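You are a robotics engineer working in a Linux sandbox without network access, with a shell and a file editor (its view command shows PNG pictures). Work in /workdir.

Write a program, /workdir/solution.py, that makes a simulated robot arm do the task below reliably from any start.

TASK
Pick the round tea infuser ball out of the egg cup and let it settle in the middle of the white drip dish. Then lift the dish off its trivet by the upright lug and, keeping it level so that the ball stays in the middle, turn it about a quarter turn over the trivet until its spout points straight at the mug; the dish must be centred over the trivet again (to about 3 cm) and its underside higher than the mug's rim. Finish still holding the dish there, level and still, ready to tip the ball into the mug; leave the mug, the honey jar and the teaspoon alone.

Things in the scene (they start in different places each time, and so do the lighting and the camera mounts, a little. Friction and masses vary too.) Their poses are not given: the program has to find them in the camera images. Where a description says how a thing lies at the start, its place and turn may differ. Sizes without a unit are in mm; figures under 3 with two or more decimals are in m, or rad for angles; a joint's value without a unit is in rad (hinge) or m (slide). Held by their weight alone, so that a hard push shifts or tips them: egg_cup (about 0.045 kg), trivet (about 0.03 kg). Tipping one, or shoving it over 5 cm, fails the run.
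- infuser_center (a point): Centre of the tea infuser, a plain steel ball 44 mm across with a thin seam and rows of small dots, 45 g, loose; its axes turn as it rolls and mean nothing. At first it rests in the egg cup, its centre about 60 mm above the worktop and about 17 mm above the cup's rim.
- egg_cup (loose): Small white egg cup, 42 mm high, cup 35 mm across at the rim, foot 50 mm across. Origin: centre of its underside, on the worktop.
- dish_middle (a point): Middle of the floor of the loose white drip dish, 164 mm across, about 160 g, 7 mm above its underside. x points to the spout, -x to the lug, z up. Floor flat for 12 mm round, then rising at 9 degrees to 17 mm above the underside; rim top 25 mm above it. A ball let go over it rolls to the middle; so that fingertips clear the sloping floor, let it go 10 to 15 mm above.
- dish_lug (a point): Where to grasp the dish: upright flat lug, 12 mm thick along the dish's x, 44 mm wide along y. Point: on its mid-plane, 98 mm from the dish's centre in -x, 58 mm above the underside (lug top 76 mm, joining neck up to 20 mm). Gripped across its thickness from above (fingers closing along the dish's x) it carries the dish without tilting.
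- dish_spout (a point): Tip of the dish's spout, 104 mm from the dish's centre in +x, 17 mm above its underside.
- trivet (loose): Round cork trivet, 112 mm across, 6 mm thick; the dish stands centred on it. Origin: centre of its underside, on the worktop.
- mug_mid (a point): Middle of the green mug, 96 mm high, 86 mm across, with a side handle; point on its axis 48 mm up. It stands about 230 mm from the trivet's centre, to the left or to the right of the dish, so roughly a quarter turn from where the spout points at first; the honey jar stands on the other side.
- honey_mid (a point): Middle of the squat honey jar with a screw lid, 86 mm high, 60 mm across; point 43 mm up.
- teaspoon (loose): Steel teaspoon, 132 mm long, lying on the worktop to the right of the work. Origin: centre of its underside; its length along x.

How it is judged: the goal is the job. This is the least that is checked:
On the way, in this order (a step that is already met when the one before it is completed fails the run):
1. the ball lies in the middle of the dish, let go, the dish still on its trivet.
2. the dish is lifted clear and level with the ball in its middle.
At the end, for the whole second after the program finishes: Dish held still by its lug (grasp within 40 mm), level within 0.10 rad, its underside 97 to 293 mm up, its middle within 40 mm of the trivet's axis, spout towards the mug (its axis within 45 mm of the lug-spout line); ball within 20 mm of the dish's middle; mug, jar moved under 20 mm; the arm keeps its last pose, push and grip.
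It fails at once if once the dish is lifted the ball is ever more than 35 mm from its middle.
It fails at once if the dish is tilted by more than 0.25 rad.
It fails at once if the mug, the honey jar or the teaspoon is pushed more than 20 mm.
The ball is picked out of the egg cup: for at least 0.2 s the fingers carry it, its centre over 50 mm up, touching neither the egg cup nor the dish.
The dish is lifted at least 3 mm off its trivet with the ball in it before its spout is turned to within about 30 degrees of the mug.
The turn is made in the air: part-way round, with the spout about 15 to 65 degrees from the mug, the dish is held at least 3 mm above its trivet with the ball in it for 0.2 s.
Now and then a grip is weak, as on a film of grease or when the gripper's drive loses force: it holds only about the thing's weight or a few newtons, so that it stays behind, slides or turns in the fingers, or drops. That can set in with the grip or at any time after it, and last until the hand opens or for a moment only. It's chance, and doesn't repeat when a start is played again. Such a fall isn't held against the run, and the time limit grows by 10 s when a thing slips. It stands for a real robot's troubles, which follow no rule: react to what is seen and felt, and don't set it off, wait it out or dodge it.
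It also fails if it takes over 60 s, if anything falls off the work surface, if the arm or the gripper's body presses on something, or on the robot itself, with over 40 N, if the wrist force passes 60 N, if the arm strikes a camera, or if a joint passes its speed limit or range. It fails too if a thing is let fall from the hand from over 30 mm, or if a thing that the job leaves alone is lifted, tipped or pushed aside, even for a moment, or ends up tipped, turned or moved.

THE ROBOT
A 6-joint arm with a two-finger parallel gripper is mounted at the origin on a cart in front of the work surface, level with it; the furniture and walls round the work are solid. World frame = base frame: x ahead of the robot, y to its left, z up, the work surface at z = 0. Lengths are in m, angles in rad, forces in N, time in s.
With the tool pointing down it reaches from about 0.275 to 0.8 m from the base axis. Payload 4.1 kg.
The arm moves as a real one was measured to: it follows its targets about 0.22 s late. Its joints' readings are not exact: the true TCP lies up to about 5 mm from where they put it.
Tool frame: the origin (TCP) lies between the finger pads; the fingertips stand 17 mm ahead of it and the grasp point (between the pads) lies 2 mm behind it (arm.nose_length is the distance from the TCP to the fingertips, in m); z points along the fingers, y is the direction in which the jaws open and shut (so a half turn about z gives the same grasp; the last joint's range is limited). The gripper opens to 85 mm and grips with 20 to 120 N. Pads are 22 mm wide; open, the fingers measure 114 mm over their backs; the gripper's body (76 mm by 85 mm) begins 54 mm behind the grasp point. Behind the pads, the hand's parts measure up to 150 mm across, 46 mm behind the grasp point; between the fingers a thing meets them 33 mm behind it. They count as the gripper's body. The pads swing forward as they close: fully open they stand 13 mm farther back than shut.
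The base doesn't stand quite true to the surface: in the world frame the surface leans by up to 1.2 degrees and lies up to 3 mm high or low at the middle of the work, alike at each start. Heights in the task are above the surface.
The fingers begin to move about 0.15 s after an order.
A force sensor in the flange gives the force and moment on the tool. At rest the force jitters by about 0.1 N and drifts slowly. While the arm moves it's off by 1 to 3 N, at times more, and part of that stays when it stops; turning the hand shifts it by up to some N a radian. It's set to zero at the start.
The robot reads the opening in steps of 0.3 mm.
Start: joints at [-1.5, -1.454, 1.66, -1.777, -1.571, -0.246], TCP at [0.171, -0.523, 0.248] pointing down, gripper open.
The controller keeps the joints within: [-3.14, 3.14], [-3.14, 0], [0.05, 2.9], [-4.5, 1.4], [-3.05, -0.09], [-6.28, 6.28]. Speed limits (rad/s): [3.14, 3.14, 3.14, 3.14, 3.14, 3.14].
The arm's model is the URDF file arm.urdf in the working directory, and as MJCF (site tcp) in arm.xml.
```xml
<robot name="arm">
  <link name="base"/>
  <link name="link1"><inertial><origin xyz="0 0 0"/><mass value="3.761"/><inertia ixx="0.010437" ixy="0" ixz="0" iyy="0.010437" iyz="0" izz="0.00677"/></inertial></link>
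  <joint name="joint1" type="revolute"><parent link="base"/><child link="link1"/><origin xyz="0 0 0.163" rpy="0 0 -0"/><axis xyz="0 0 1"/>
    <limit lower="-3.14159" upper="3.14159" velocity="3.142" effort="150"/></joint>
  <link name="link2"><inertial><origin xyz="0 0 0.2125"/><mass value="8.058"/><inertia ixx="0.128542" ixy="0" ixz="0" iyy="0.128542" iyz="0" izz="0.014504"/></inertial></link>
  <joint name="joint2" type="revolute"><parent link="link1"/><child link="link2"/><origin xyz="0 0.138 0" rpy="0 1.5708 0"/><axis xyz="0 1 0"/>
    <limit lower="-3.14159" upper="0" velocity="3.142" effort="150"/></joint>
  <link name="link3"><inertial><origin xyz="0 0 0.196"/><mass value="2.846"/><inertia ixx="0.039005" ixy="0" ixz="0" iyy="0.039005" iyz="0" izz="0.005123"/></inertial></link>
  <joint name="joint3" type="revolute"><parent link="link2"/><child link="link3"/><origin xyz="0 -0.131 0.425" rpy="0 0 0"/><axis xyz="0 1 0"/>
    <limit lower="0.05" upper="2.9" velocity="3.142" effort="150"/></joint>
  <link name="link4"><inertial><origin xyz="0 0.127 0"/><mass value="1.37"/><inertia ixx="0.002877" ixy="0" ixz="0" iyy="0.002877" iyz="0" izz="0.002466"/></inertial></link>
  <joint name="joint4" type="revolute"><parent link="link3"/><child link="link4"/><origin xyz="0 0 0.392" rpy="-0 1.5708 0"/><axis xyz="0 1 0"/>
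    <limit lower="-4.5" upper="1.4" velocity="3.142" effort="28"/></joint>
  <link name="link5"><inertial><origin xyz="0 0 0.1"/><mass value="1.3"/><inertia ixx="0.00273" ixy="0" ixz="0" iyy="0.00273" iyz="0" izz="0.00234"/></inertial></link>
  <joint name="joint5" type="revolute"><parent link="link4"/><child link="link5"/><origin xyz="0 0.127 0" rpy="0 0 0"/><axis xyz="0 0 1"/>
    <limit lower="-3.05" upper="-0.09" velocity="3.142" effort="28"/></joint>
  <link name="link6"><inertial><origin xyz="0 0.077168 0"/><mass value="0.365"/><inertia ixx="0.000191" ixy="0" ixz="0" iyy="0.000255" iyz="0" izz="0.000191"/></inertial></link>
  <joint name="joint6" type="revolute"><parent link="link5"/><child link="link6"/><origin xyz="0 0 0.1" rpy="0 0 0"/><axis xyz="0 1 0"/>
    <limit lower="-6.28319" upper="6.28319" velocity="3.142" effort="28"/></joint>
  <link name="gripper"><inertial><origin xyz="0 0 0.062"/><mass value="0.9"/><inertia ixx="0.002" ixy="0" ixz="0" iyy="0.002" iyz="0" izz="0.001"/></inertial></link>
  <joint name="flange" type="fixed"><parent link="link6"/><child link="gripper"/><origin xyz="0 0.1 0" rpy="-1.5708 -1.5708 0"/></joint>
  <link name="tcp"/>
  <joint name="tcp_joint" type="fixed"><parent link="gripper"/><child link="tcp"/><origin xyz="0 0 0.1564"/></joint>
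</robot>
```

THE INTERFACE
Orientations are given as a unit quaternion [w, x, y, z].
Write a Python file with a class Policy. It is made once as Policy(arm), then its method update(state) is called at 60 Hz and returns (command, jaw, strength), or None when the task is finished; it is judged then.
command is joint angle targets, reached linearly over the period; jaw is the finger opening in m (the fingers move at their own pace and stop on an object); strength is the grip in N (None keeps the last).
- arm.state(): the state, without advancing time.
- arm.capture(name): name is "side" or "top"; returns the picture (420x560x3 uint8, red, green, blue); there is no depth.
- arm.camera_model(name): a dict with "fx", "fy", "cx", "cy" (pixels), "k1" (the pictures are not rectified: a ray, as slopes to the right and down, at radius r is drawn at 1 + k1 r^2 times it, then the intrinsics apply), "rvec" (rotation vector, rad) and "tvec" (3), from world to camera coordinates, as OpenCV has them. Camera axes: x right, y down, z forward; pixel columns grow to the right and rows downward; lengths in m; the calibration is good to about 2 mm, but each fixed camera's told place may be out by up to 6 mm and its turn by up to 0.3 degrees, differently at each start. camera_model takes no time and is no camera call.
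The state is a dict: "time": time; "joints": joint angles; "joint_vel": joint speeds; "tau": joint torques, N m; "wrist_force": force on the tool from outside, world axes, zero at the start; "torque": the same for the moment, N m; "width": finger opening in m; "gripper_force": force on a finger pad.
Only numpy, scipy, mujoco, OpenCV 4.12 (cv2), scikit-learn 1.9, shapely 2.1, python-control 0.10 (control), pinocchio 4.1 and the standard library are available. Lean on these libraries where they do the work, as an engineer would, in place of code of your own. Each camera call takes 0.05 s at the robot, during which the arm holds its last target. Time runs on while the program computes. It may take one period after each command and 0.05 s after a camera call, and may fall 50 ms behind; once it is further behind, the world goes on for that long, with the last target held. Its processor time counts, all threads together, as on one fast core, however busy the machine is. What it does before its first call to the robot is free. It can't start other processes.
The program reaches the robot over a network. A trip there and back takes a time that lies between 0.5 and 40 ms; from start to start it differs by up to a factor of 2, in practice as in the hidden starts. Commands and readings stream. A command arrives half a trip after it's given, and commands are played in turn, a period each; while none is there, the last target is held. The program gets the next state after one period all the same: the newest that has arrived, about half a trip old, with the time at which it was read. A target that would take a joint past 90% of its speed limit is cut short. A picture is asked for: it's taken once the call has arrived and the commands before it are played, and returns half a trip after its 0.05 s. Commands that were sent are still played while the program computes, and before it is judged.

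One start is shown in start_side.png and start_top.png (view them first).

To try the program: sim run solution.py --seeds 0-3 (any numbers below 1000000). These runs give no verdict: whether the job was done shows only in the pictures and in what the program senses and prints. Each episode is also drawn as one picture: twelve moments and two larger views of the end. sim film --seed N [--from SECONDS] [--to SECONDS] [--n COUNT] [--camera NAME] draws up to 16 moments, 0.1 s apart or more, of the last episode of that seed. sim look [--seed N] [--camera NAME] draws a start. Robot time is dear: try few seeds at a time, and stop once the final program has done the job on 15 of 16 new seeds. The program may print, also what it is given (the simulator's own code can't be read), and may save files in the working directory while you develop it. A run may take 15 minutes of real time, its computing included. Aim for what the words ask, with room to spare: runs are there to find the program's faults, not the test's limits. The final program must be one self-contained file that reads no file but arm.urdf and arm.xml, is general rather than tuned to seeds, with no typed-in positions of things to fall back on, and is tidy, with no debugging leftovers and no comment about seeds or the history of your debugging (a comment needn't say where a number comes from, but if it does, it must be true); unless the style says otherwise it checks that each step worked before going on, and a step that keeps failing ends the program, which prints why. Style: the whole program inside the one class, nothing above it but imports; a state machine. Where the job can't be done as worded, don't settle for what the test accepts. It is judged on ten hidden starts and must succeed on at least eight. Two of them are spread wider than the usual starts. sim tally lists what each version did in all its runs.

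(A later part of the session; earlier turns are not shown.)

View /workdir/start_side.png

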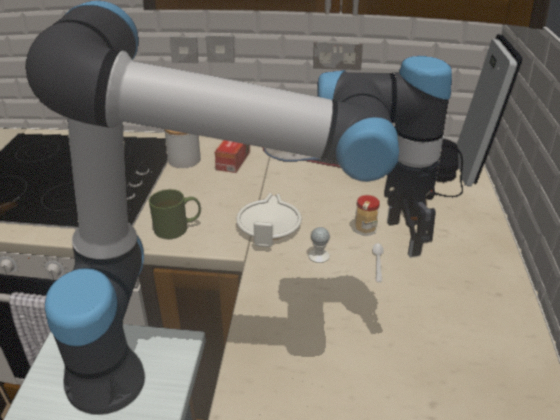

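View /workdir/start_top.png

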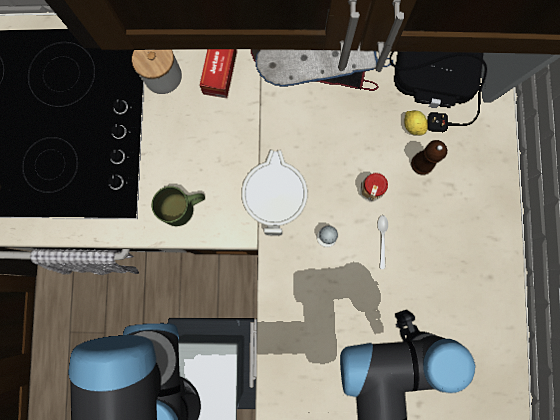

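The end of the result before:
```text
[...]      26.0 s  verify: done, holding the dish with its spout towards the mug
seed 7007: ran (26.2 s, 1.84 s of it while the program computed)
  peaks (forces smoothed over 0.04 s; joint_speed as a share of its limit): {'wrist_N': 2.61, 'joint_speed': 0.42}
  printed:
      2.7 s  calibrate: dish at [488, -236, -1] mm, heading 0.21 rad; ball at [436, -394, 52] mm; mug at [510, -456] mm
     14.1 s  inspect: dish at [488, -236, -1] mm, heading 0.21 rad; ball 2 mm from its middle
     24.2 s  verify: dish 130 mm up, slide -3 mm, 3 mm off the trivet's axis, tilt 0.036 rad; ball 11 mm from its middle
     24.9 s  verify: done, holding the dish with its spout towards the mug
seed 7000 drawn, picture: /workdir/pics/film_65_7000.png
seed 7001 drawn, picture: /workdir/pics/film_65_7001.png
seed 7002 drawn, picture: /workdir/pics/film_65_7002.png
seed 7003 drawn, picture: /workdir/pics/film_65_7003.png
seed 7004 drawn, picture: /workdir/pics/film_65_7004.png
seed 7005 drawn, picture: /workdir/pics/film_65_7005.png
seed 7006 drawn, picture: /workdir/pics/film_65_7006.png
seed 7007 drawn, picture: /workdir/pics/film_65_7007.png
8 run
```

```bash
cd /workdir && md5sum solution.py && cat solution.py
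```

```bash
cd /workdir && sim tally; ls pics | tail -20
```

```text
2ac50a1da4dbb34d9e8ed28776819eb8  solution.py
import collections
import itertools

import cv2
import mujoco
import numpy as np
from scipy.ndimage import map_coordinates
from scipy.optimize import minimize
from scipy.spatial.transform import Rotation


class Policy:
    """Puts the infuser ball in the drip dish, then lifts the dish and aims it at the mug.

    A state machine: each state is a generator that yields once per control period
    and returns the name of the next state.

        survey -> calibrate -> pick_ball -> place_ball -> inspect
               -> grasp_lug -> lift_dish -> turn_dish -> verify -> done

    A lost ball leads to inspect, a slipping dish to set_down and then to inspect,
    which looks at the scene afresh and chooses the step to take up again.
    """

    RATE = 60
    MAX_TRIES = 3
    PLAN_PIXEL = 0.002
    UP = np.array([0.0, 0.0, 1.0])

    # Sizes of things (m). Heights on the dish count from its underside.
    BALL_RADIUS = 0.022
    BALL_IN_CUP = 0.059
    CUP_HEIGHT = 0.042
    TRIVET_HEIGHT = 0.006
    FLOOR_HEIGHT = 0.007
    FLOOR_EDGE_HEIGHT = 0.017
    RIM_HEIGHT = 0.025
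    RIM_RADIUS = 0.0765         # middle line of the rim's top
    RIM_BEAD = 0.004            # radius of the rim's rounded section
    RIM_OUTLINE = 0.005         # from that section's centre to the outline in a picture
    RIM_SHADE_DEPTH = 0.006     # from the rim's top to the shaded band on its walls
    LUG_X = -0.098
    LUG_TOP = 0.076
    LUG_THICKNESS = 0.012
    LUG_HALF_WIDTH = 0.022
    MUG_HEIGHT = 0.096
    MUG_RIM_RADIUS = 0.041
    PAD_HALF_WIDTH = 0.011
    PAD_LENGTH = 0.0375
    PAD_THICKNESS = 0.0075

    # How the job is done (m, rad, N).
    TRAVEL_HEIGHT = 0.130       # of the TCP: fingertips and ball pass over everything
    SHOW_HEIGHT = 0.150
    SHOW_TILT = 0.7             # shows the pads to both cameras
    BALL_OPENING = 0.070
    BALL_GRIP = 30.0
    BALL_GRASP_OFFSET = 0.003   # TCP above the ball's centre
    RELEASE_GAP = 0.012
    LUG_OPENING = 0.036         # small, as the egg cup may stand just behind the lug
    LUG_GRIP = 100.0
    LUG_GRASP_HEIGHT = 0.054
    LUG_LEAN = 0.17             # leaves the wrist clear of the wall cabinet after the turn
    HOLD_HEIGHT = 0.128         # of the dish's underside
    TRAVEL_SPEED = 0.28         # mean speeds (m/s, rad/s)
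    BALL_SPEED = 0.13
    WRIST_SPEED = 0.95
    DISH_TURN_SPEED = 0.7
    BUMP_FORCE = 12.0
    REACH = (0.27, 0.80)

    # What the checks accept (m, rad, N m).
    MAX_SLIDE = 0.010
    MAX_TILT = 0.08
    MAX_BALL_OFFSET = 0.018
    MIN_DISH_MOMENT = 0.06

    def __init__(self, arm):
        self.arm = arm
        self.model = mujoco.MjModel.from_xml_path("arm.xml")
        self.data = mujoco.MjData(self.model)
        cv2.setNumThreads(1)
        self.rim, self.spout, self.lug_ends = self.model_dish()

        self.cameras = {name: dict(arm.camera_model(name)) for name in ("top", "side")}
        for camera in self.cameras.values():
            camera["R"] = Rotation.from_rotvec(camera["rvec"]).as_matrix()
        self.sensed = arm.state()
        self.target = np.array(self.sensed["joints"])
        self.home = self.forward(self.target)
        self.jaw, self.strength = self.BALL_OPENING, self.BALL_GRIP

        self.calibrated = False
        self.pictures = {}
        self.surface = 0.0          # height of the worktop in the arm's frame
        self.dish = self.dish_yaw = self.ball = self.mug = None
        self.trivet = self.cup = self.rest_yaw = self.clutter = None
        self.dish_in_hand = None    # (centre of the underside, turn) in the tool frame
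        self.grip_width = self.empty_torque = None

        self.states = {state.__name__: state for state in (
            self.survey, self.calibrate, self.pick_ball, self.place_ball, self.inspect,
            self.grasp_lug, self.lift_dish, self.turn_dish, self.verify, self.set_down)}
        self.failures = collections.Counter()
        self.state = "survey"
        self.activity = self.survey()

    def update(self, state):
        self.sensed = state
        while self.state in self.states:
            try:
                next(self.activity)
                return self.target, self.jaw, self.strength
            except StopIteration as finished:
                self.state = finished.value
                if self.state in self.states:
                    self.activity = self.states[self.state]()
        return None

    def say(self, text):
        print(f"{self.sensed['time']:5.1f} s  {self.state}: {text}")

    @staticmethod
    def in_mm(length):
        return f"{(np.round(1000 * length) + 0.0).tolist()} mm".replace(".0", "")

    def retry(self, reason, next_state):
        """Counts a failure of the current state; gives up if the same one keeps coming."""
        self.failures[self.state, reason] += 1
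        if self.failures[self.state, reason] >= self.MAX_TRIES:
            return self.give_up(f"{reason} ({self.MAX_TRIES} times)")
        self.say(f"{reason}; going to {next_state}")
        return next_state

    def give_up(self, reason):
        self.say(f"giving up: {reason}")
        return "failed"

    # ------------------------------------------------------------------ states

    def survey(self):
        """Finds the dish, the mug and the ball from the start pose."""
        yield
        self.look()
        missing = self.locate_all()
        if missing:
            return self.retry(f"can't find the {missing}", "survey")
        return "calibrate"

    def calibrate(self):
        """Shows the shut fingers to the cameras, to bring both into the arm's own frame."""
        start_pictures = dict(self.pictures)
        shift = 0.02 * sum(self.failures.values())    # a new place for each try
        backdrop = self.dish + [0.02, shift, self.RIM_HEIGHT]
        tip = self.on_level("side", self.project("side", backdrop), self.SHOW_HEIGHT)
        turn = Rotation.from_euler("x", self.SHOW_TILT) * self.pointing_down(np.pi)
        self.jaw = 0.0
        yield from self.move(tip - turn.apply([0, 0, self.arm.nose_length]), turn, 1.8)
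        yield from self.settle()
        self.look()
        offsets = {name: self.find_finger_offset(name) for name in self.cameras}
        self.pictures = start_pictures
        self.jaw = self.BALL_OPENING
        if any(offset is None for offset in offsets.values()):
            return self.retry("can't make out the finger pads", "calibrate")
        for name, offset in offsets.items():
            self.cameras[name]["tvec"] = self.cameras[name]["tvec"] + offset
        self.calibrated = True
        missing = self.locate_all()
        if missing:
            return self.give_up(f"lost the {missing} after correcting the cameras")
        self.say(f"dish at {self.in_mm(self.dish)}, heading {self.dish_yaw:.2f} rad; "
                 f"ball at {self.in_mm(self.ball)}; mug at {self.in_mm(self.mug)}")
        return "pick_ball"

    def pick_ball(self):
        """Grips the ball from above, wherever it lies, and lifts it."""
        grasp = self.ball + self.BALL_GRASP_OFFSET * self.UP
        turn = self.roomiest_grasp(grasp)
        self.jaw, self.strength = self.BALL_OPENING, self.BALL_GRIP
        yield from self.travel(grasp, turn)
        trouble = yield from self.descend(grasp, turn)
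        if not trouble:
            trouble = yield from self.grip(2 * self.BALL_RADIUS, self.BALL_GRIP)
        if not trouble:
            trouble = yield from self.move(self.over(grasp), turn, 0.9, self.ball_lost)
        if trouble:
            yield from self.open(self.BALL_OPENING)
            return self.retry(trouble, "inspect")
        return "place_ball"

    def place_ball(self):
        """Carries the ball to the middle of the dish and lets it go just above the floor."""
        release = self.dish + self.UP * (self.FLOOR_HEIGHT + self.RELEASE_GAP
                                         + self.BALL_RADIUS + self.BALL_GRASP_OFFSET)
        turn = self.roomiest_grasp(release)
        trouble = yield from self.travel(release, turn, self.BALL_SPEED, self.ball_lost)
        if not trouble:
            trouble = yield from self.descend(release, turn, self.ball_lost)
        yield from self.open(self.BALL_OPENING)
        return self.retry(trouble, "inspect") if trouble else "inspect"

    def inspect(self):
        """Clears the view, finds the dish and the ball at rest, and chooses the next step."""
        position, turn = self.forward(self.target)
        if position[2] < self.over(position)[2] - 0.002:
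            yield from self.move(self.over(position), turn, 0.8)
        if np.linalg.norm(position - self.home[0]) > 0.01:
            yield from self.move(*self.home, self.duration(*self.home))
        yield from self.wait(0.3)
        self.look()
        if not self.locate_dish():
            return self.retry("can't find the dish", "inspect")
        before = None
        for _ in range(12):
            seen = self.ball if self.locate_ball() else None
            if seen is not None and before is not None and np.linalg.norm(seen - before) < 0.002:
                break
            before = seen
            yield from self.wait(0.25)
            self.look()
        else:
            return self.retry("can't find the ball at rest within reach", "inspect")
        off_middle = np.linalg.norm((self.ball - self.dish)[:2])
        self.say(f"dish at {self.in_mm(self.dish)}, heading {self.dish_yaw:.2f} rad; "
                 f"ball {self.in_mm(off_middle)} from its middle")
        if off_middle > self.MAX_BALL_OFFSET:
            return self.retry("the ball isn't in the middle of the dish", "pick_ball")
        return "grasp_lug"

    def grasp_lug(self):
        """Grips the lug across its thickness, the hand leaning a little towards the mug."""
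        heading = Rotation.from_euler("z", self.dish_yaw)
        grasp = self.dish + heading.apply([self.LUG_X, 0, self.LUG_GRASP_HEIGHT])
        lean = -self.LUG_LEAN * np.sign(self.wrap(self.mug_bearing() - self.rest_yaw))
        turn = heading * Rotation.from_euler("x", lean) * self.pointing_down(np.pi)
        self.jaw = self.LUG_OPENING
        yield from self.travel(grasp, turn)
        trouble = yield from self.descend(grasp, turn)
        if not trouble:
            self.empty_torque = yield from self.mean_torque()
            trouble = yield from self.grip(self.LUG_THICKNESS, self.LUG_GRIP)
        if trouble:
            yield from self.open(self.LUG_OPENING)
            return self.retry(trouble, "inspect")
        self.grip_width = self.sensed["width"]
        self.dish_in_hand = (turn.inv().apply(self.dish - grasp), turn.inv() * heading)
        return "lift_dish"

    def lift_dish(self):
        """Lifts the dish just off the trivet, checks that it came along, and lifts it fully."""
        trouble = yield from self.carry(self.dish + 0.018 * self.UP, self.dish_yaw, 0.8)
        if not trouble:
            trouble = yield from self.check_lift()
        if not trouble:
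            top = np.append(self.dish[:2], self.surface + self.HOLD_HEIGHT)
            trouble = yield from self.carry(top, self.dish_yaw, 1.5)
        return self.retry(trouble, "set_down") if trouble else "turn_dish"

    def turn_dish(self):
        """Turns the dish about the trivet's axis, so that the ball feels no side force."""
        centre = np.append(self.trivet, self.surface + self.HOLD_HEIGHT)
        swing = abs(self.wrap(self.mug_bearing() - self.dish_yaw))
        trouble = yield from self.carry(centre, self.mug_bearing(), 0.8 + swing / self.DISH_TURN_SPEED)
        return self.retry(trouble, "set_down") if trouble else "verify"

    def verify(self):
        """Checks in both pictures that the dish is held as it should be, the ball in its middle."""
        trouble = yield from self.settle(self.dish_slipping)
        if not trouble:
            self.look()
            trouble = self.final_pose_fault()
        if not trouble:
            trouble = yield from self.wait(0.1, self.dish_slipping)
        if trouble:
            return self.retry(trouble, "set_down")
        self.say("done, holding the dish with its spout towards the mug")
        return "done"

    def set_down(self):
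        """Lowers a dish that is still between the fingers until it stands, and lets it go."""
        centre, facing = self.held_pose(self.target)
        yaw = self.landing_yaw(facing.as_euler("xyz")[2])
        turn, pivot = self.hand_turn(yaw), self.dish_in_hand[0]
        swing = (turn * self.forward(self.target)[1].inv()).magnitude()
        landing = np.append(centre[:2], self.surface + self.TRIVET_HEIGHT)
        # The dish may hang lower than it was gripped, so the last stretch is taken slowly.
        hover = np.append(centre[:2], min(centre[2], landing[2] + 0.04))
        if swing > 0.02:
            yield from self.move(centre, turn, 0.5 + swing, self.dish_gone, pivot)
        if hover[2] < centre[2]:
            yield from self.move(hover, turn, 0.8, self.dish_gone, pivot)
        touched = self.bump_watch(6.0, self.dish_gone)
        seconds = max(hover[2] - landing[2], 0) / 0.02
        stopped = yield from self.move(landing, turn, seconds, touched, pivot, steady=True)
        if stopped or (yield from self.settle(touched)):
            self.halt()
        yield from self.open(self.LUG_OPENING)
        return "inspect"

    # ------------------------------------------------------------------ checks
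    # Each gives a description of what is wrong, or None.

    def ball_lost(self):
        return "the ball slipped out of the fingers" if self.sensed["width"] < 0.030 else None

    def dish_gone(self):
        return "the lug slipped out of the fingers" if self.sensed["width"] < 0.005 else None

    def grip_weak(self):
        return "the grip is weak" if self.sensed["gripper_force"] < 0.4 * self.strength else None

    def dish_slipping(self):
        if abs(self.sensed["width"] - self.grip_width) > 0.002:
            return "the lug has moved in the fingers"
        return self.grip_weak()

    def bump_watch(self, limit, watch=None):
        """Makes a check for a change in the wrist force from now on, joined to another check."""
        free = np.array(self.sensed["wrist_force"])

        def check():
            if np.linalg.norm(self.sensed["wrist_force"] - free) > limit:
                return "the hand touched something"
            return watch and watch()

        return check

    def check_lift(self):
        """Feels for the moment of the dish's weight on the wrist."""
        trouble = yield from self.settle(self.dish_slipping)
        if trouble:
            return trouble
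        _, facing = self.held_pose(self.sensed["joints"])
        moment = ((yield from self.mean_torque()) - self.empty_torque) @ facing.apply([0, 1, 0])
        return "the dish didn't come up with the hand" if moment < self.MIN_DISH_MOMENT else None

    def final_pose_fault(self):
        expected, facing = self.held_pose(self.sensed["joints"])
< truncated lines 341-636 >
....5 * line(np.minimum(inner, outer) - middle, middle)

        return from_above, from_side

    def grey(self, name):
        """The picture's brightness, as a share of that of its bright parts."""
        grey = cv2.GaussianBlur(self.pictures[name].mean(axis=2), (0, 0), 0.6)
        return grey / np.percentile(grey[::4, ::4], 90)

    @staticmethod
    def level_and_blueness(picture, blur):
        """Log brightness, and log of blue against the other colours, which shadows hardly change."""
        red, green, blue = cv2.split(np.log(cv2.GaussianBlur(picture, (0, 0), blur) + 15))
        return (red + green + blue) / 3, blue - (red + green) / 2

    def mild_blueness(self, name, dish):
        """Blueness kept close to that of the dish, so that strong colours don't pull its outline."""
        _, blueness = self.level_and_blueness(self.pictures[name], 0.4)
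        floor = self.project(name, dish + self.circle(0.045, 24) + self.RIM_HEIGHT * self.UP)
        white = np.median(map_coordinates(blueness, floor.T[::-1], order=1, mode="nearest"))
        return cv2.GaussianBlur(blueness.clip(white - 0.15, white + 0.1), (0, 0), 0.7)

    @staticmethod
    def best_fit(score, starts, steps):
        """Climbs from the best of several starts; returns the parameters and their score."""
        start = np.array(max(starts, key=lambda values: score(np.array(values))))
        simplex = np.vstack([np.zeros(len(steps)), np.eye(len(steps))])
        result = minimize(lambda u: -score(start + u * steps), simplex[0], method="Nelder-Mead",
                          options={"initial_simplex": simplex, "xatol": 0.04, "fatol": 1e-3})
        return start + result.x * steps, -result.fun

    def model_dish(self):
        """In the dish's frame: the middle line of the rim's top, the spout's edges, the lug's ends."""
        radial = self.circle(1.0, 72)
        radial = radial[radial[:, 0] < 0.95]
        ring = np.stack([self.RIM_RADIUS * radial + self.RIM_HEIGHT * self.UP,
                         np.cross(self.UP, radial), radial], axis=1)

        def spout_walls(outwards):
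            return np.vstack([
                self.straight_edge([0.079, side * (0.0165 + outwards), self.RIM_HEIGHT],
                                   [0.102, side * (0.0102 + outwards), self.RIM_HEIGHT],
                                   [0, -side if outwards > 0 else side, 0], 7) for side in (-1, 1)])

        lug_ends = [self.straight_edge([self.LUG_X - 0.004, side * self.LUG_HALF_WIDTH, self.LUG_TOP - 0.003],
                                       [self.LUG_X + 0.004, side * self.LUG_HALF_WIDTH, self.LUG_TOP - 0.003],
                                       [0, -side, 0], 3) for side in (-1, 1)]
        return (np.vstack([ring, spout_walls(0)]),
                np.vstack([spout_walls(-0.003), spout_walls(0.003)]), np.vstack(lug_ends))

    def model_finger_edges(self, name, position, turn):
        """Edges of the shut pads that a camera sees whatever the light, in the tool frame."""
        tip, x, y = self.arm.nose_length, self.PAD_HALF_WIDTH, self.PAD_THICKNESS
        heel = tip - self.PAD_LENGTH
        eye = np.sign(turn.inv().apply(self.eye(name) - position))
        x, y = x * eye[0], y * eye[1]
        if name == "top":
            # The pads' light flanks, framed by the black fingers.
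            parts = []
            for side in (-1, 1):
                inner, outer = side * 0.001, side * self.PAD_THICKNESS
                parts += [
                    self.straight_edge([x, inner, heel + 0.003], [x, inner, tip - 0.005], [0, side, 0], 8),
                    self.straight_edge([x, outer, heel + 0.003], [x, outer, tip - 0.015], [0, -side, 0], 6),
                    self.straight_edge([x, side * 0.003, heel], [x, side * 0.006, heel], [0, 0, 1], 6)]
            return np.vstack(parts)
        # The outline of the dark fingertips against the dish.
        return np.vstack([
            self.straight_edge([x, -y, heel + 0.012], [x, -y, tip - 0.003], [x, -y, 0], 8),
            self.straight_edge([-x, y, heel + 0.012], [-x, y, tip - 0.003], [-x, y, 0], 8),
            self.straight_edge([-0.8 * x, y, tip], [0.8 * x, y, tip], [0, 0, 1], 10)])

    def ball_contrast(self, name, grey, centre, radius):
        """Brightness steps outwards across a circle about centre that faces the camera."""
        facing = Rotation.align_vectors([self.eye(name) - centre], [self.UP])[0]
        radial = self.circle(1.0, 32)
        edges = np.stack([radius * radial, np.cross(self.UP, radial), radial], axis=1)
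        return self.contrast(name, grey, self.placed(edges, centre, facing))

    # ------------------------------------------------------------------ perception

    def find_finger_offset(self, name):
        """Where the fingers are seen, less where the joints put them, in camera axes."""
        position, turn = self.forward(self.sensed["joints"])
        edges = self.model_finger_edges(name, position, turn)
        grey, axes = self.grey(name), self.cameras[name]["R"][:2]

        def score(shift):
            steps = self.contrast(name, grey, self.placed(edges, position + shift @ axes, turn))
            # Every part of the model has to match, so that no single strong edge can win.
            return steps.mean() + np.percentile(steps, 20)

        span = np.arange(-0.020, 0.0201, 0.002)
        shift, quality = self.best_fit(score, itertools.product(span, span), [0.001, 0.001])
        return np.append(shift, 0) if quality > 1.5 else None

    def locate_all(self):
        """Takes in the untouched scene; returns the name of a thing that can't be found."""
        if not self.locate_dish():
            return "dish"
        self.trivet, self.rest_yaw = self.dish[:2], self.dish_yaw
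        self.surface = self.dish[2] - self.TRIVET_HEIGHT
        if not self.locate_mug():
            return "mug"
        self.cup = None
        if not self.locate_ball():
            return "ball"
        self.cup = self.ball[:2]
        return None

    def locate_dish(self):
        """Finds the standing dish: its place and heading from above, its height from the side."""
        height = self.surface + self.TRIVET_HEIGHT
        view, points = self.plan_view(height + self.RIM_HEIGHT)
        level = np.log(view.mean(axis=2) + 20)
        detail = np.clip(level - cv2.GaussianBlur(level, (0, 0), 2), -0.08, 0.08)
        response = self.ring_response(detail, self.RIM_RADIUS / self.PLAN_PIXEL, 2.25)
        rings = self.peaks(response, points, 4, 0.01)[:, :2]
        if len(rings) == 0:
            return False
        grey = self.grey("top")
        _, blueness = self.level_and_blueness(self.pictures["top"], 0.6)
        from_above, from_side = self.rim_matchers(np.append(rings[0], height))

        def match(centre, yaw):
            facing = Rotation.from_euler("z", yaw)
            spout = self.contrast("top", grey, self.placed(self.spout, centre, facing))
            lug = self.contrast("top", 2 * blueness, self.placed(self.lug_ends, centre, facing))
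            return from_above(centre, facing) + 0.1 * spout.mean() + 0.05 * lug.mean()

        (x, y), _ = self.best_fit(lambda p: match(np.append(p, height), 0.0), rings, [0.001, 0.001])
        (x, y, yaw), quality = self.best_fit(
            lambda p: match(np.append(p[:2], height), p[2]),
            [(x, y, yaw) for yaw in np.arange(-np.pi, np.pi, 0.015)], [0.001, 0.001, 0.01])
        if quality < 0.45:
            return False
        centre = np.array([x, y, height])
        if self.calibrated:
            # The side picture tells how far along the top camera's line of sight the dish is.
            pixel = self.project("top", centre)
            (height,), _ = self.best_fit(
                lambda p: from_side(self.on_level("top", pixel, p[0]), Rotation.from_euler("z", yaw)),
                height + np.arange(-0.018, 0.013, 0.002)[:, None], [0.001])
            centre = self.on_level("top", pixel, height)
        self.dish, self.dish_yaw = centre, yaw
        return True

    def locate_mug(self):
        """Finds the mug by its green rim, and notes all that is green or red as in the way."""
        view, points = self.plan_view(self.surface + self.MUG_HEIGHT)
        distance = np.linalg.norm(points[..., :2] - self.trivet, axis=-1)
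        colours = np.log(cv2.GaussianBlur(view, (0, 0), 0.8) + 15)
        # Colours are taken against that of the worktop round the dish, whatever the light's tint.
        worktop = np.median(colours[(distance > 0.1) & (distance < 0.17)], axis=0)
        red, green, blue = cv2.split(colours - worktop)
        greenness = np.minimum(green - red, green - blue + 0.1).clip(0, 0.25)
        response = self.ring_response(greenness, self.MUG_RIM_RADIUS / self.PLAN_PIXEL, 4)
        response[(distance < 0.14) | (distance > 0.34)] = 0
        if response.max() < 0.02:
            return False
        self.mug = points[np.unravel_index(response.argmax(), response.shape)][:2]
        near_mug = np.linalg.norm(points[..., :2] - self.mug, axis=-1) < 0.1
        coloured = (near_mug & (greenness > 0.08) & (green < -0.3)) | (red - green > 0.35)
        rim = self.circle(self.MUG_RIM_RADIUS, 32) + np.append(self.mug, self.surface + self.MUG_HEIGHT)
        self.clutter = np.vstack([rim, points[::2, ::2][coloured[::2, ::2]]])
        return True

    def resting_height(self, point):
        """Height of the centre of a ball that lies at rest over a point."""
        if self.cup is None or np.linalg.norm(point[:2] - self.cup) < 0.015:
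            return self.surface + self.BALL_IN_CUP
        off_middle = np.linalg.norm((point - self.dish)[:2])
        if off_middle < self.RIM_RADIUS:
            floor = np.interp(off_middle, [0.012, 0.075], [self.FLOOR_HEIGHT, self.FLOOR_EDGE_HEIGHT])
            return self.dish[2] + floor + self.BALL_RADIUS
        return self.surface + self.BALL_RADIUS

    def ball_candidates(self):
        """The few places where the top picture grows lighter inwards and is bluer than round about."""
        view, points = self.plan_view(self.surface + 0.04)
        level, blueness = self.level_and_blueness(view, 1.0)
        offsets = np.mgrid[-14:15, -14:15]
        radius = np.hypot(*offsets) * self.PLAN_PIXEL / self.BALL_RADIUS

        def inward_rise(image, inner, outer):
            slopes = np.gradient(image)
            steepness = np.hypot(*slopes) + 0.01
            ring = (radius > inner) & (radius < outer)
            inward = -offsets * ring / np.maximum(np.hypot(*offsets), 1) / ring.sum()
            return sum(cv2.filter2D(slope / steepness, -1, kernel) for slope, kernel in zip(slopes, inward))

        likeness = inward_rise(level, 0.3, 0.8) + inward_rise(blueness, 0.85, 1.15).clip(0)
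        colour = cv2.blur(view, (11, 11)) + 10
        likeness[colour.max(axis=2) > 1.4 * colour.min(axis=2)] = 0
        reach = np.linalg.norm(points[..., :2], axis=-1)
        likeness[(reach < self.REACH[0]) | (reach > self.REACH[1])] = 0
        hand = self.on_level("top", self.project("top", self.home[0]), points[0, 0, 2])
        likeness[np.linalg.norm(points - hand, axis=-1) < 0.11] = 0
        return self.peaks(likeness, points, 4, 0.4)

    def locate_ball(self):
        """Finds the ball from above by its dark outline, its shading and its bluish steel."""
        level, blueness = self.level_and_blueness(self.pictures["top"], 0.6)
        yellowness = -3 * blueness

        def cues(centre):
            return (self.ball_contrast("top", level, centre, self.BALL_RADIUS),
                    -self.ball_contrast("top", level, centre, 0.7 * self.BALL_RADIUS),
                    self.ball_contrast("top", yellowness, centre, self.BALL_RADIUS).clip(0))

        found = []
        for point in self.ball_candidates():
            height = self.resting_height(point)
            start = self.on_level("top", self.project("top", point), height)
            place, _ = self.best_fit(lambda p: np.mean(cues(np.append(p, height))),
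                                     [start[:2]], [0.001, 0.001])
            centre = np.append(place, height)
            outline, shading, colour = np.percentile(cues(centre), 30, axis=1)
            if np.linalg.norm(place - self.dish[:2]) < self.RIM_RADIUS - 0.015:
                # A glaring white dish gives no measure of colour, but holds nothing else.
                colour = max(colour, 0.4)
            found.append((0.5 * outline + min(shading, 1.3) + 1.5 * colour, centre))
        quality, centre = max(found, key=lambda entry: entry[0], default=(0, None))
        if quality < 1.8:
            return False
        self.ball = centre
        return True

    def measure_held_dish(self, centre, facing):
        """Fits the held dish about its expected pose; returns centre, turn and how well it matches."""
        from_above, from_side = self.rim_matchers(centre)
        rim = self.RIM_HEIGHT * self.UP

        def pose(p):
            tilted = facing * Rotation.from_rotvec([p[3], p[4], 0])
            return centre + p[:3] + rim - tilted.apply(rim), tilted

        def match(p):
            # Of poses that match alike, the more level one is the likelier.
            return from_above(*pose(p)) + from_side(*pose(p)) - 0.4 * np.linalg.norm(p[3:])

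        # The top picture fixes the dish's place across that camera's line of sight; the side
        # picture adds its place along that line, and its tilt.
        span = np.arange(-0.010, 0.0101, 0.002)
        shift, _ = self.best_fit(lambda p: from_above(centre + np.append(p, 0), facing),
                                 itertools.product(span, span), [0.001, 0.001])
        sight = centre - self.eye("top")
        tilts = list(itertools.product((0, -0.08, 0.08), repeat=2))
        starts = [(*(np.append(shift, 0) + sight * rise / sight[2]), *tilt)
                  for rise in np.arange(-0.033, 0.007, 0.003) for tilt in tilts]
        fit, quality = self.best_fit(match, starts, [0.001, 0.001, 0.001, 0.015, 0.015])
        return *pose(fit), quality

    def measure_held_ball(self, centre, facing):
        """Distance of the ball from the middle of the held dish; infinite if it isn't seen there."""
        images = []
        for name in self.cameras:
            level, blueness = self.level_and_blueness(self.pictures[name], 0.7)
            images += [(name, level), (name, -3 * blueness)]

        def score(p):
            # Steps are capped, so that neither a shadow nor the arm in front can outweigh the rest.
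            ball = centre + facing.apply([*p, self.FLOOR_HEIGHT + self.BALL_RADIUS])
            return sum(self.ball_contrast(name, image, ball, self.BALL_RADIUS).clip(0, 1.5).mean()
                       for name, image in images)

        span = np.arange(-0.054, 0.055, 0.006)
        offset, quality = self.best_fit(score, itertools.product(span, span), [0.001, 0.001])
        return np.linalg.norm(offset) if quality > 2.3 else np.inf
```

```text
versions 1-5: 29 runs
version 6, fB.py: 1 runs, on seeds 22; peak wrist force 3 N, highest fall 102 mm, largest shift of a thing to be left alone 1 mm
version 7, fC.py: 1 runs, on seeds 3; peak wrist force 9 N, highest fall 3 mm, largest shift of a thing to be left alone 0 mm
version 8, dev.py: 3 runs, on seeds 106,151,162; peak wrist force 3 N, highest fall 6 mm, largest shift of a thing to be left alone 2 mm
version 9, fD.py: 1 runs, on seeds 121; peak wrist force 3 N, highest fall 6 mm, largest shift of a thing to be left alone 1 mm
version 10, solution.py: 2 runs, on seeds 111,151; peak wrist force 4 N, highest fall 4 mm, largest shift of a thing to be left alone 2 mm
version 11, solution.py: 1 runs, on seeds 111; peak wrist force 3 N, highest fall 2 mm, largest shift of a thing to be left alone 0 mm
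version 12, dev.py: 1 runs, on seeds 111; peak wrist force 3 N, highest fall 2 mm, largest shift of a thing to be left alone 0 mm
version 13, solution.py: 8 runs, on seeds 5000-5007; peak wrist force 3 N, highest fall 7 mm, largest shift of a thing to be left alone 2 mm
version 14, dev2.py: 1 runs, on seeds 5007; peak wrist force 1 N, highest fall 4 mm, largest shift of a thing to be left alone 1 mm
version 15, solution.py: 8 runs, on seeds 6000-6007; peak wrist force 10 N, highest fall 10 mm, largest shift of a thing to be left alone 2 mm
version 16, dev.py: 1 runs, on seeds 6003; peak wrist force 2 N, highest fall 6 mm, largest shift of a thing to be left alone 0 mm
version 17, solution.py as it stands: 8 runs, on seeds 7000-7007; peak wrist force 16 N, highest fall 6 mm, largest shift of a thing to be left alone 4 mm
film_65_7001.png
film_65_7002.png
film_65_7003.png
film_65_7004.png
film_65_7005.png
film_65_7006.png
film_65_7007.png
look_1.png
look_2.png
look_3.png
look_4.png
m_side.png
m_top.png
part_0_23.png
part_1_22.png
part_2_5007.png
part_3_6003.png
part_4_6000.png
z.png
z2.png
```

View /workdir/pics/film_65_7001.png

View /workdir/pics/film_65_7002.png

```bash
cd /workdir && sed -n 338,640p solution.py
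```

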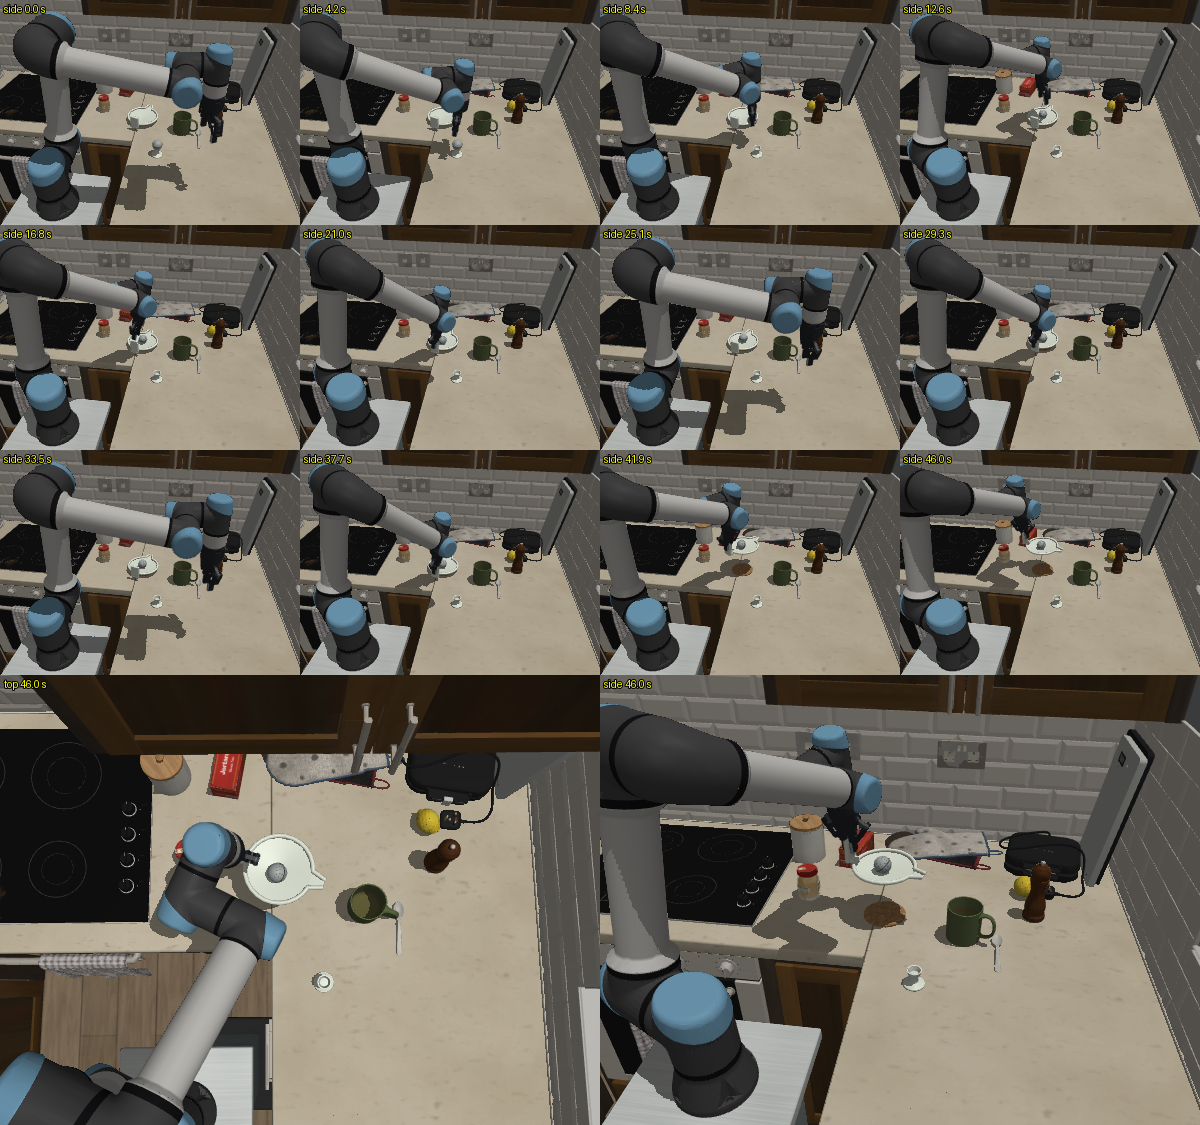

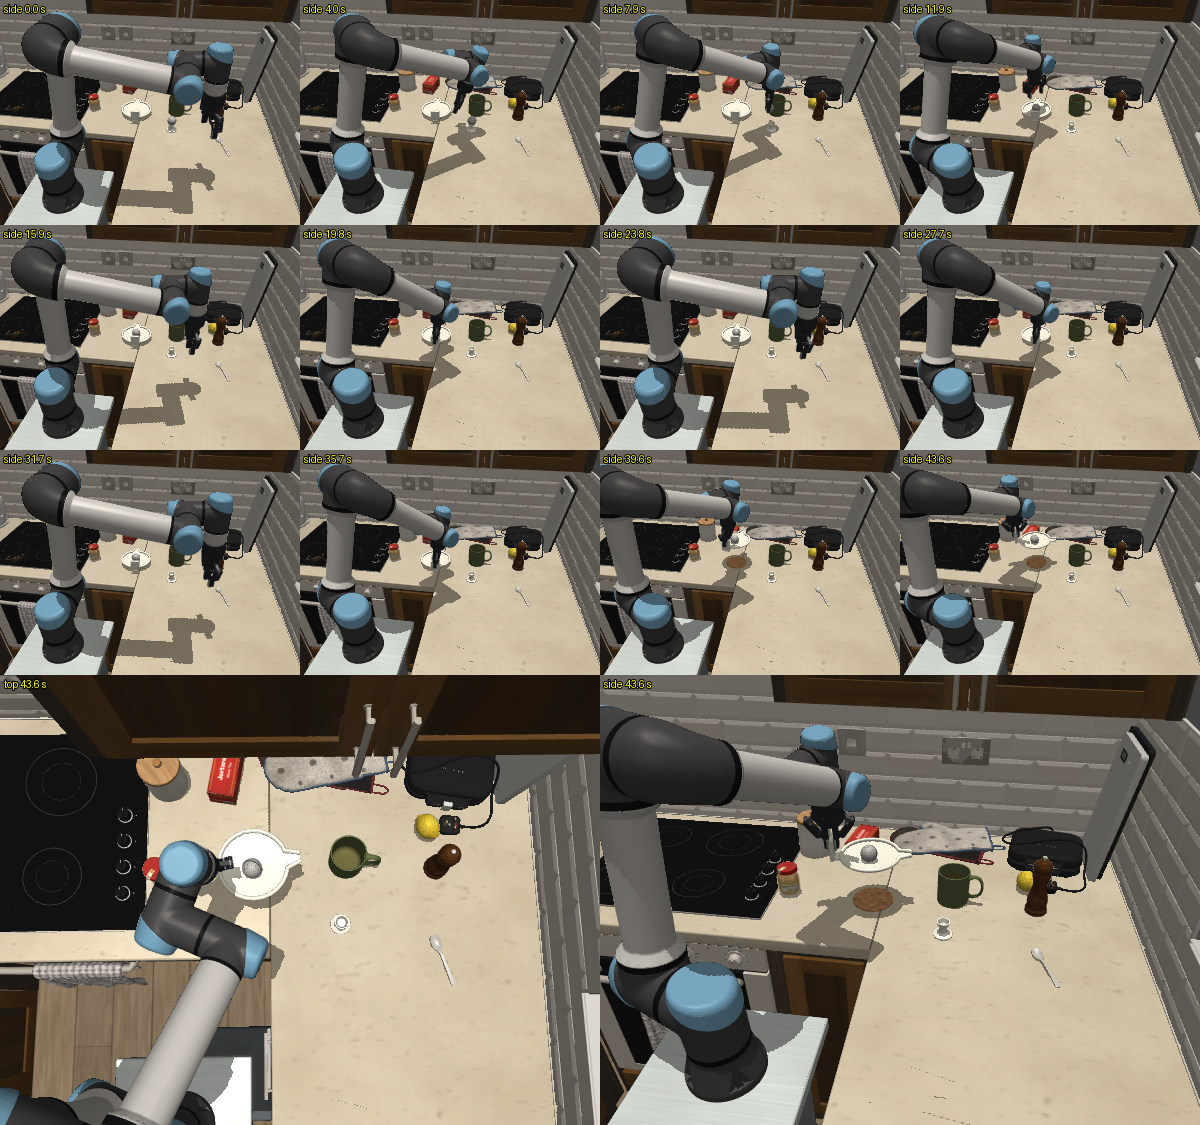

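```text
    def final_pose_fault(self):
        expected, facing = self.held_pose(self.sensed["joints"])
        centre, facing, match = self.measure_held_dish(expected, facing)
        if match < 0.9:
            return "can't see the dish in the hand"
        tilt = np.arccos(min(facing.apply(self.UP)[2], 1.0))
        slide = expected[2] - centre[2]
        ball_offset = self.measure_held_ball(centre, facing)
        self.say(f"dish {self.in_mm(centre[2] - self.surface)} up, slide {self.in_mm(slide)}, "
                 f"{self.in_mm(np.linalg.norm(centre[:2] - self.trivet))} off the trivet's axis, "
                 f"tilt {tilt:.3f} rad; ball {self.in_mm(ball_offset)} from its middle")
        if slide > self.MAX_SLIDE or tilt > self.MAX_TILT:
            return "the dish has slid or tilted in the fingers"
        if ball_offset > self.MAX_BALL_OFFSET:
            return "the ball has left the middle of the dish"
        return None

    # ------------------------------------------------------------------ motion

    def forward(self, joints):
        self.data.qpos[:] = joints
        mujoco.mj_kinematics(self.model, self.data)
        site = self.data.site("tcp")
        return site.xpos.copy(), Rotation.from_matrix(site.xmat.reshape(3, 3))

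    def inverse(self, position, turn):
        """Joint angles for a pose close to that of the current target."""
        joints, jacobian = self.target.copy(), np.zeros((6, 6))
        for _ in range(2):
            at, facing = self.forward(joints)
            mujoco.mj_comPos(self.model, self.data)
            mujoco.mj_jacSite(self.model, self.data, jacobian[:3], jacobian[3:], 0)
            error = np.concatenate([position - at, (turn * facing.inv()).as_rotvec()])
            joints += np.linalg.solve(jacobian.T @ jacobian + 1e-5 * np.eye(6), jacobian.T @ error)
        return np.clip(joints, *self.model.jnt_range.T)

    @staticmethod
    def pointing_down(jaw_heading):
        return Rotation.from_euler("yz", [np.pi, jaw_heading - np.pi / 2])

    @staticmethod
    def wrap(angle):
        return (angle + np.pi) % (2 * np.pi) - np.pi

    def over(self, point):
        return np.append(point[:2], self.surface + self.TRAVEL_HEIGHT)

    def mug_bearing(self):
        dx, dy = self.mug - self.trivet
        return np.arctan2(dy, dx)

    def held_pose(self, joints):
        """Where the dish is at some joint angles, if it hasn't moved in the fingers."""
        position, turn = self.forward(joints)
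        return position + turn.apply(self.dish_in_hand[0]), turn * self.dish_in_hand[1]

    def hand_turn(self, yaw):
        """The hand's turn that holds the dish level at a heading."""
        return Rotation.from_euler("z", yaw) * self.dish_in_hand[1].inv()

    def landing_yaw(self, yaw):
        """The nearest heading on the way back to the first that keeps the lug off the egg cup."""
        for landing in yaw + np.linspace(0, self.wrap(self.rest_yaw - yaw), 20):
            lug = self.trivet + self.LUG_X * np.array([np.cos(landing), np.sin(landing)])
            if np.linalg.norm(lug - self.cup) > 0.075:
                break
        return landing

    def halt(self):
        self.target = np.array(self.sensed["joints"])

    def wait(self, seconds, watch=None):
        for _ in range(round(seconds * self.RATE)):
            yield
            alarm = watch and watch()
            if alarm:
                return alarm
        return None

    def settle(self, watch=None):
        """Waits for the arm to catch up with its target; stops early on what watch reports."""
        for _ in range(self.RATE):
            alarm = watch and watch()
            if alarm or np.abs(self.sensed["joints"] - self.target).max() < 5e-4:
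                return alarm
            yield
        return None

    def move(self, position, turn, seconds, watch=None, pivot=(0, 0, 0), steady=False):
        """Takes the tool-frame point pivot straight to position, with least jerk or at a steady speed.

        Stops as soon as watch reports something, and returns that.
        """
        start, facing = self.forward(self.target)
        start = start + facing.apply(pivot)
        swing = (turn * facing.inv()).as_rotvec()
        for t in np.linspace(0, 1, round(seconds * self.RATE) + 1)[1:]:
            alarm = watch and watch()
            if alarm:
                return alarm
            s = t if steady else t ** 3 * (10 - 15 * t + 6 * t * t)
            now = Rotation.from_rotvec(s * swing) * facing
            self.target = self.inverse(start + s * (position - start) - now.apply(pivot), now)
            yield
        return None

    def duration(self, position, turn, speed=TRAVEL_SPEED):
        """Time for a move; the wrist has to make the hand's turn and undo that of the base."""
        start, facing = self.forward(self.target)
        base = np.arctan2(position[1], position[0]) - np.arctan2(start[1], start[0])
        wrist = np.linalg.norm((turn * facing.inv()).as_rotvec() - base * self.UP)
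        return max(0.6, np.linalg.norm(position - start) / speed, wrist / self.WRIST_SPEED)

    def travel(self, point, turn, speed=TRAVEL_SPEED, watch=None):
        """Moves to travel height over a point."""
        seconds = self.duration(self.over(point), turn, speed)
        return (yield from self.move(self.over(point), turn, seconds, watch))

    def descend(self, position, turn, watch=None):
        """Moves down and settles; halts on meeting something, and returns what went wrong."""
        watch = self.bump_watch(self.BUMP_FORCE, watch)
        trouble = (yield from self.move(position, turn, 1.2, watch)) or (yield from self.settle(watch))
        if trouble:
            self.halt()
        return trouble

    def carry(self, centre, yaw, seconds):
        """Moves the held dish, level, to a place and heading; returns what went wrong."""
        return (yield from self.move(centre, self.hand_turn(yaw), seconds,
                                     self.dish_slipping, self.dish_in_hand[0]))

    def grip(self, thickness, strength):
        """Shuts the fingers on a thing and waits until they stop; returns what went wrong."""
        self.jaw, self.strength = 0.0, strength
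        yield from self.wait(0.35)
        for _ in range(10):
            width = self.sensed["width"]
            yield from self.wait(0.15)
            if abs(self.sensed["width"] - width) < 0.0005:
                break
        if abs(self.sensed["width"] - thickness) > 0.005:
            return "the fingers stopped at the wrong opening"
        return self.grip_weak()

    def open(self, width):
        self.jaw = width
        for _ in range(self.RATE):
            if self.sensed["width"] > width - 0.003:
                break
            yield

    def mean_torque(self):
        samples = []
        for _ in range(8):
            samples.append(self.sensed["torque"])
            yield
        return np.mean(samples, axis=0)

    def roomiest_grasp(self, grasp):
        """The downward hand pose at grasp whose open fingers keep farthest from other things."""
        dish = Rotation.from_euler("z", self.dish_yaw)
        rim = np.vstack([self.circle(0.082, 48), [0.104, 0, 0]]) + self.RIM_HEIGHT * self.UP
        lug = list(itertools.product((self.LUG_X - 0.006, self.LUG_X + 0.006),
                                     np.linspace(-1, 1, 5) * self.LUG_HALF_WIDTH, [self.LUG_TOP]))
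        points = [self.clutter, self.dish + dish.apply(np.vstack([rim, lug]))]
        if np.linalg.norm(grasp[:2] - self.cup) > 0.015:
            points.append(self.circle(0.025, 16) + [*self.cup, self.surface + self.CUP_HEIGHT])
        points = np.vstack(points) - grasp
        points = points[points[:, 2] > -0.022]
        # The hand's outline widens from the pads to the knuckles and the body.
        half_span = np.interp(points[:, 2], [0.010, 0.040], [self.BALL_OPENING / 2 + 0.015, 0.075])
        half_width = np.interp(points[:, 2], [0.010, 0.040, 0.050], [0.012, 0.020, 0.038])
        jaw_axis = self.forward(self.target)[1].apply([0, 1, 0])
        current = np.arctan2(jaw_axis[1], jaw_axis[0])

        def merit(heading):
            local = np.abs(Rotation.from_euler("z", -heading).apply(points))
            gaps = np.maximum(local[:, 0] - half_span, local[:, 1] - half_width)
            return gaps.min(initial=0.025) - 0.002 * abs(self.wrap(heading - current))

        return self.pointing_down(max(np.pi + np.radians(np.arange(-90, 90, 10)), key=merit))

    # ------------------------------------------------------------------ camera geometry

    def look(self):
        self.pictures = {name: self.arm.capture(name).astype(np.float32) for name in self.cameras}

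    def project(self, name, points):
        camera = self.cameras[name]
        local = points @ camera["R"].T + camera["tvec"]
        slopes = local[..., :2] / local[..., 2:]
        slopes = slopes * (1 + camera["k1"] * (slopes ** 2).sum(-1, keepdims=True))
        return slopes * [camera["fx"], camera["fy"]] + [camera["cx"], camera["cy"]]

    def eye(self, name):
        return -self.cameras[name]["R"].T @ self.cameras[name]["tvec"]

    def on_level(self, name, pixel, height):
        """The point at a given height that is seen at a pixel."""
        camera = self.cameras[name]
        matrix = np.array([[camera["fx"], 0, camera["cx"]], [0, camera["fy"], camera["cy"]], [0, 0, 1]])
        slopes = cv2.undistortPoints(np.reshape(pixel, (1, 1, 2)), matrix,
                                     np.array([camera["k1"], 0, 0, 0]))
        ray, eye = camera["R"].T @ np.append(slopes, 1), self.eye(name)
        return eye + ray * (height - eye[2]) / ray[2]

    def plan_view(self, height):
        """The top picture of the arm's reach, redrawn to scale on a level plane.

        Returns the picture and the world point of each of its pixels.
        """
        x, y = np.mgrid[0.15:0.85:self.PLAN_PIXEL, -0.75:0.24:self.PLAN_PIXEL]
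        points = np.stack([x, y, np.full_like(x, height)], axis=-1)
        pixels = self.project("top", points).astype(np.float32)
        view = cv2.remap(self.pictures["top"], pixels, None, cv2.INTER_LINEAR,
                         borderMode=cv2.BORDER_REPLICATE)
        return view, points

    @staticmethod
    def circle(radius, count):
        angles = np.linspace(0, 2 * np.pi, count, endpoint=False)
        return radius * np.column_stack([np.cos(angles), np.sin(angles), np.zeros(count)])

    @staticmethod
    def peaks(response, points, count, least):
        """The world points of the highest few separate peaks of a response over a plan view."""
        peaks = (response == cv2.dilate(response, np.ones((11, 11)))) & (response > least)
        return points[peaks][np.argsort(-response[peaks])[:count]]

    @staticmethod
    def ring_response(image, radius, offset):
        """How much brighter a ring about each pixel is than the rings on both sides of it."""
        reach = int(radius + offset + 3)
        distance = np.hypot(*np.mgrid[-reach:reach + 1, -reach:reach + 1])
        rings = [np.exp(-((distance - radius - k * offset) / 0.9) ** 2) for k in (-1, 0, 1)]
        inner, middle, outer = (ring / ring.sum() for ring in rings)
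        return cv2.filter2D(image, -1, (middle - (inner + outer) / 2).astype(np.float32))

    # ------------------------------------------------------------------ edge fitting
    # An edge model is an array (n, 3, 3). Each entry holds a point on the edge, the edge's
    # direction there, and a direction across it that leads to its brighter side.

    @staticmethod
    def straight_edge(start, end, bright, count):
        along = np.subtract(end, start) / np.linalg.norm(np.subtract(end, start))
        return np.array([[point, along, bright] for point in np.linspace(start, end, count)])

    @staticmethod
    def placed(edges, position, turn):
        edges = edges @ turn.as_matrix().T
        edges[:, 0] += position
        return edges

    def profile(self, name, grey, edges, offsets):
        """Brightness at some pixel offsets across each edge point, towards its brighter side."""
        pixels = self.project(name, edges[:, :1] + 1e-3 * edges * [[0], [1], [1]])
        at, along, bright = pixels[:, 0], pixels[:, 1] - pixels[:, 0], pixels[:, 2] - pixels[:, 0]
        across = along[:, ::-1] * [1, -1] / np.linalg.norm(along, axis=1, keepdims=True)
        across *= np.sign((across * bright).sum(1, keepdims=True))
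        places = at + np.multiply.outer(offsets, across)
        return map_coordinates(grey, [places[..., 1], places[..., 0]], order=1, mode="nearest")

    def contrast(self, name, grey, edges):
        """Brightness step across each edge point, with strong steps compressed."""
        dark, light = self.profile(name, grey, edges, [-1, 1])
        return np.arcsinh((light - dark) / 0.08)

    def rim_matchers(self, near):
        """For each camera, a function that tells how well the dish's rim shows at a pose near a place."""
        greys = {name: self.grey(name) for name in self.cameras}
        blues = {name: self.mild_blueness(name, near) for name in self.cameras}

        def outline(name, centre, facing):
            # The dish is bluer than the worktop, right out to the rounded rim's outline.
            rim = self.placed(self.rim, centre - facing.apply(self.RIM_BEAD * self.UP), facing)
            outwards = np.cross(rim[:, 1], centre - self.eye(name))
            outwards *= np.sign((outwards * rim[:, 2]).sum(1, keepdims=True))
            rim[:, 0] += self.RIM_OUTLINE * outwards / np.linalg.norm(outwards, axis=1, keepdims=True)
            inner, outer = self.profile(name, blues[name], rim, [-1, 1])
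            return np.tanh(np.maximum(inner - outer, 0) / 0.06).mean()

        def line(strength, middle):
            return np.tanh(np.maximum(strength / (middle + 0.1) + 0.01, 0) / 0.12).mean()

        def from_above(centre, facing):
            # The rim's top is a bright line.
            rim = self.placed(self.rim, centre, facing)
            inner, middle, outer = self.profile("top", greys["top"], rim, [-1.8, 0, 1.8])
            return outline("top", centre, facing) + line(middle - np.maximum(inner, outer), middle)

        def from_side(centre, facing):
            # Unless lit from the front, the rim's walls that face the camera are a dark line.
            sight = (centre - self.eye("side"))[:2]
            rim = self.placed(self.rim, centre - facing.apply(self.RIM_SHADE_DEPTH * self.UP), facing)
            away = rim[:, 2, :2] @ sight / np.linalg.norm(sight)
            rim[:, 0] -= self.RIM_BEAD * np.sign(away)[:, None] * rim[:, 2]
            inner, middle, outer = self.profile("side", greys["side"], rim[np.abs(away) > 0.3], [-2, 0, 2])
            return outline("side", centre, facing) + 0.5 * line(np.minimum(inner, outer) - middle, middle)

        return from_above, from_side

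    def grey(self, name):
        """The picture's brightness, as a share of that of its bright parts."""
```

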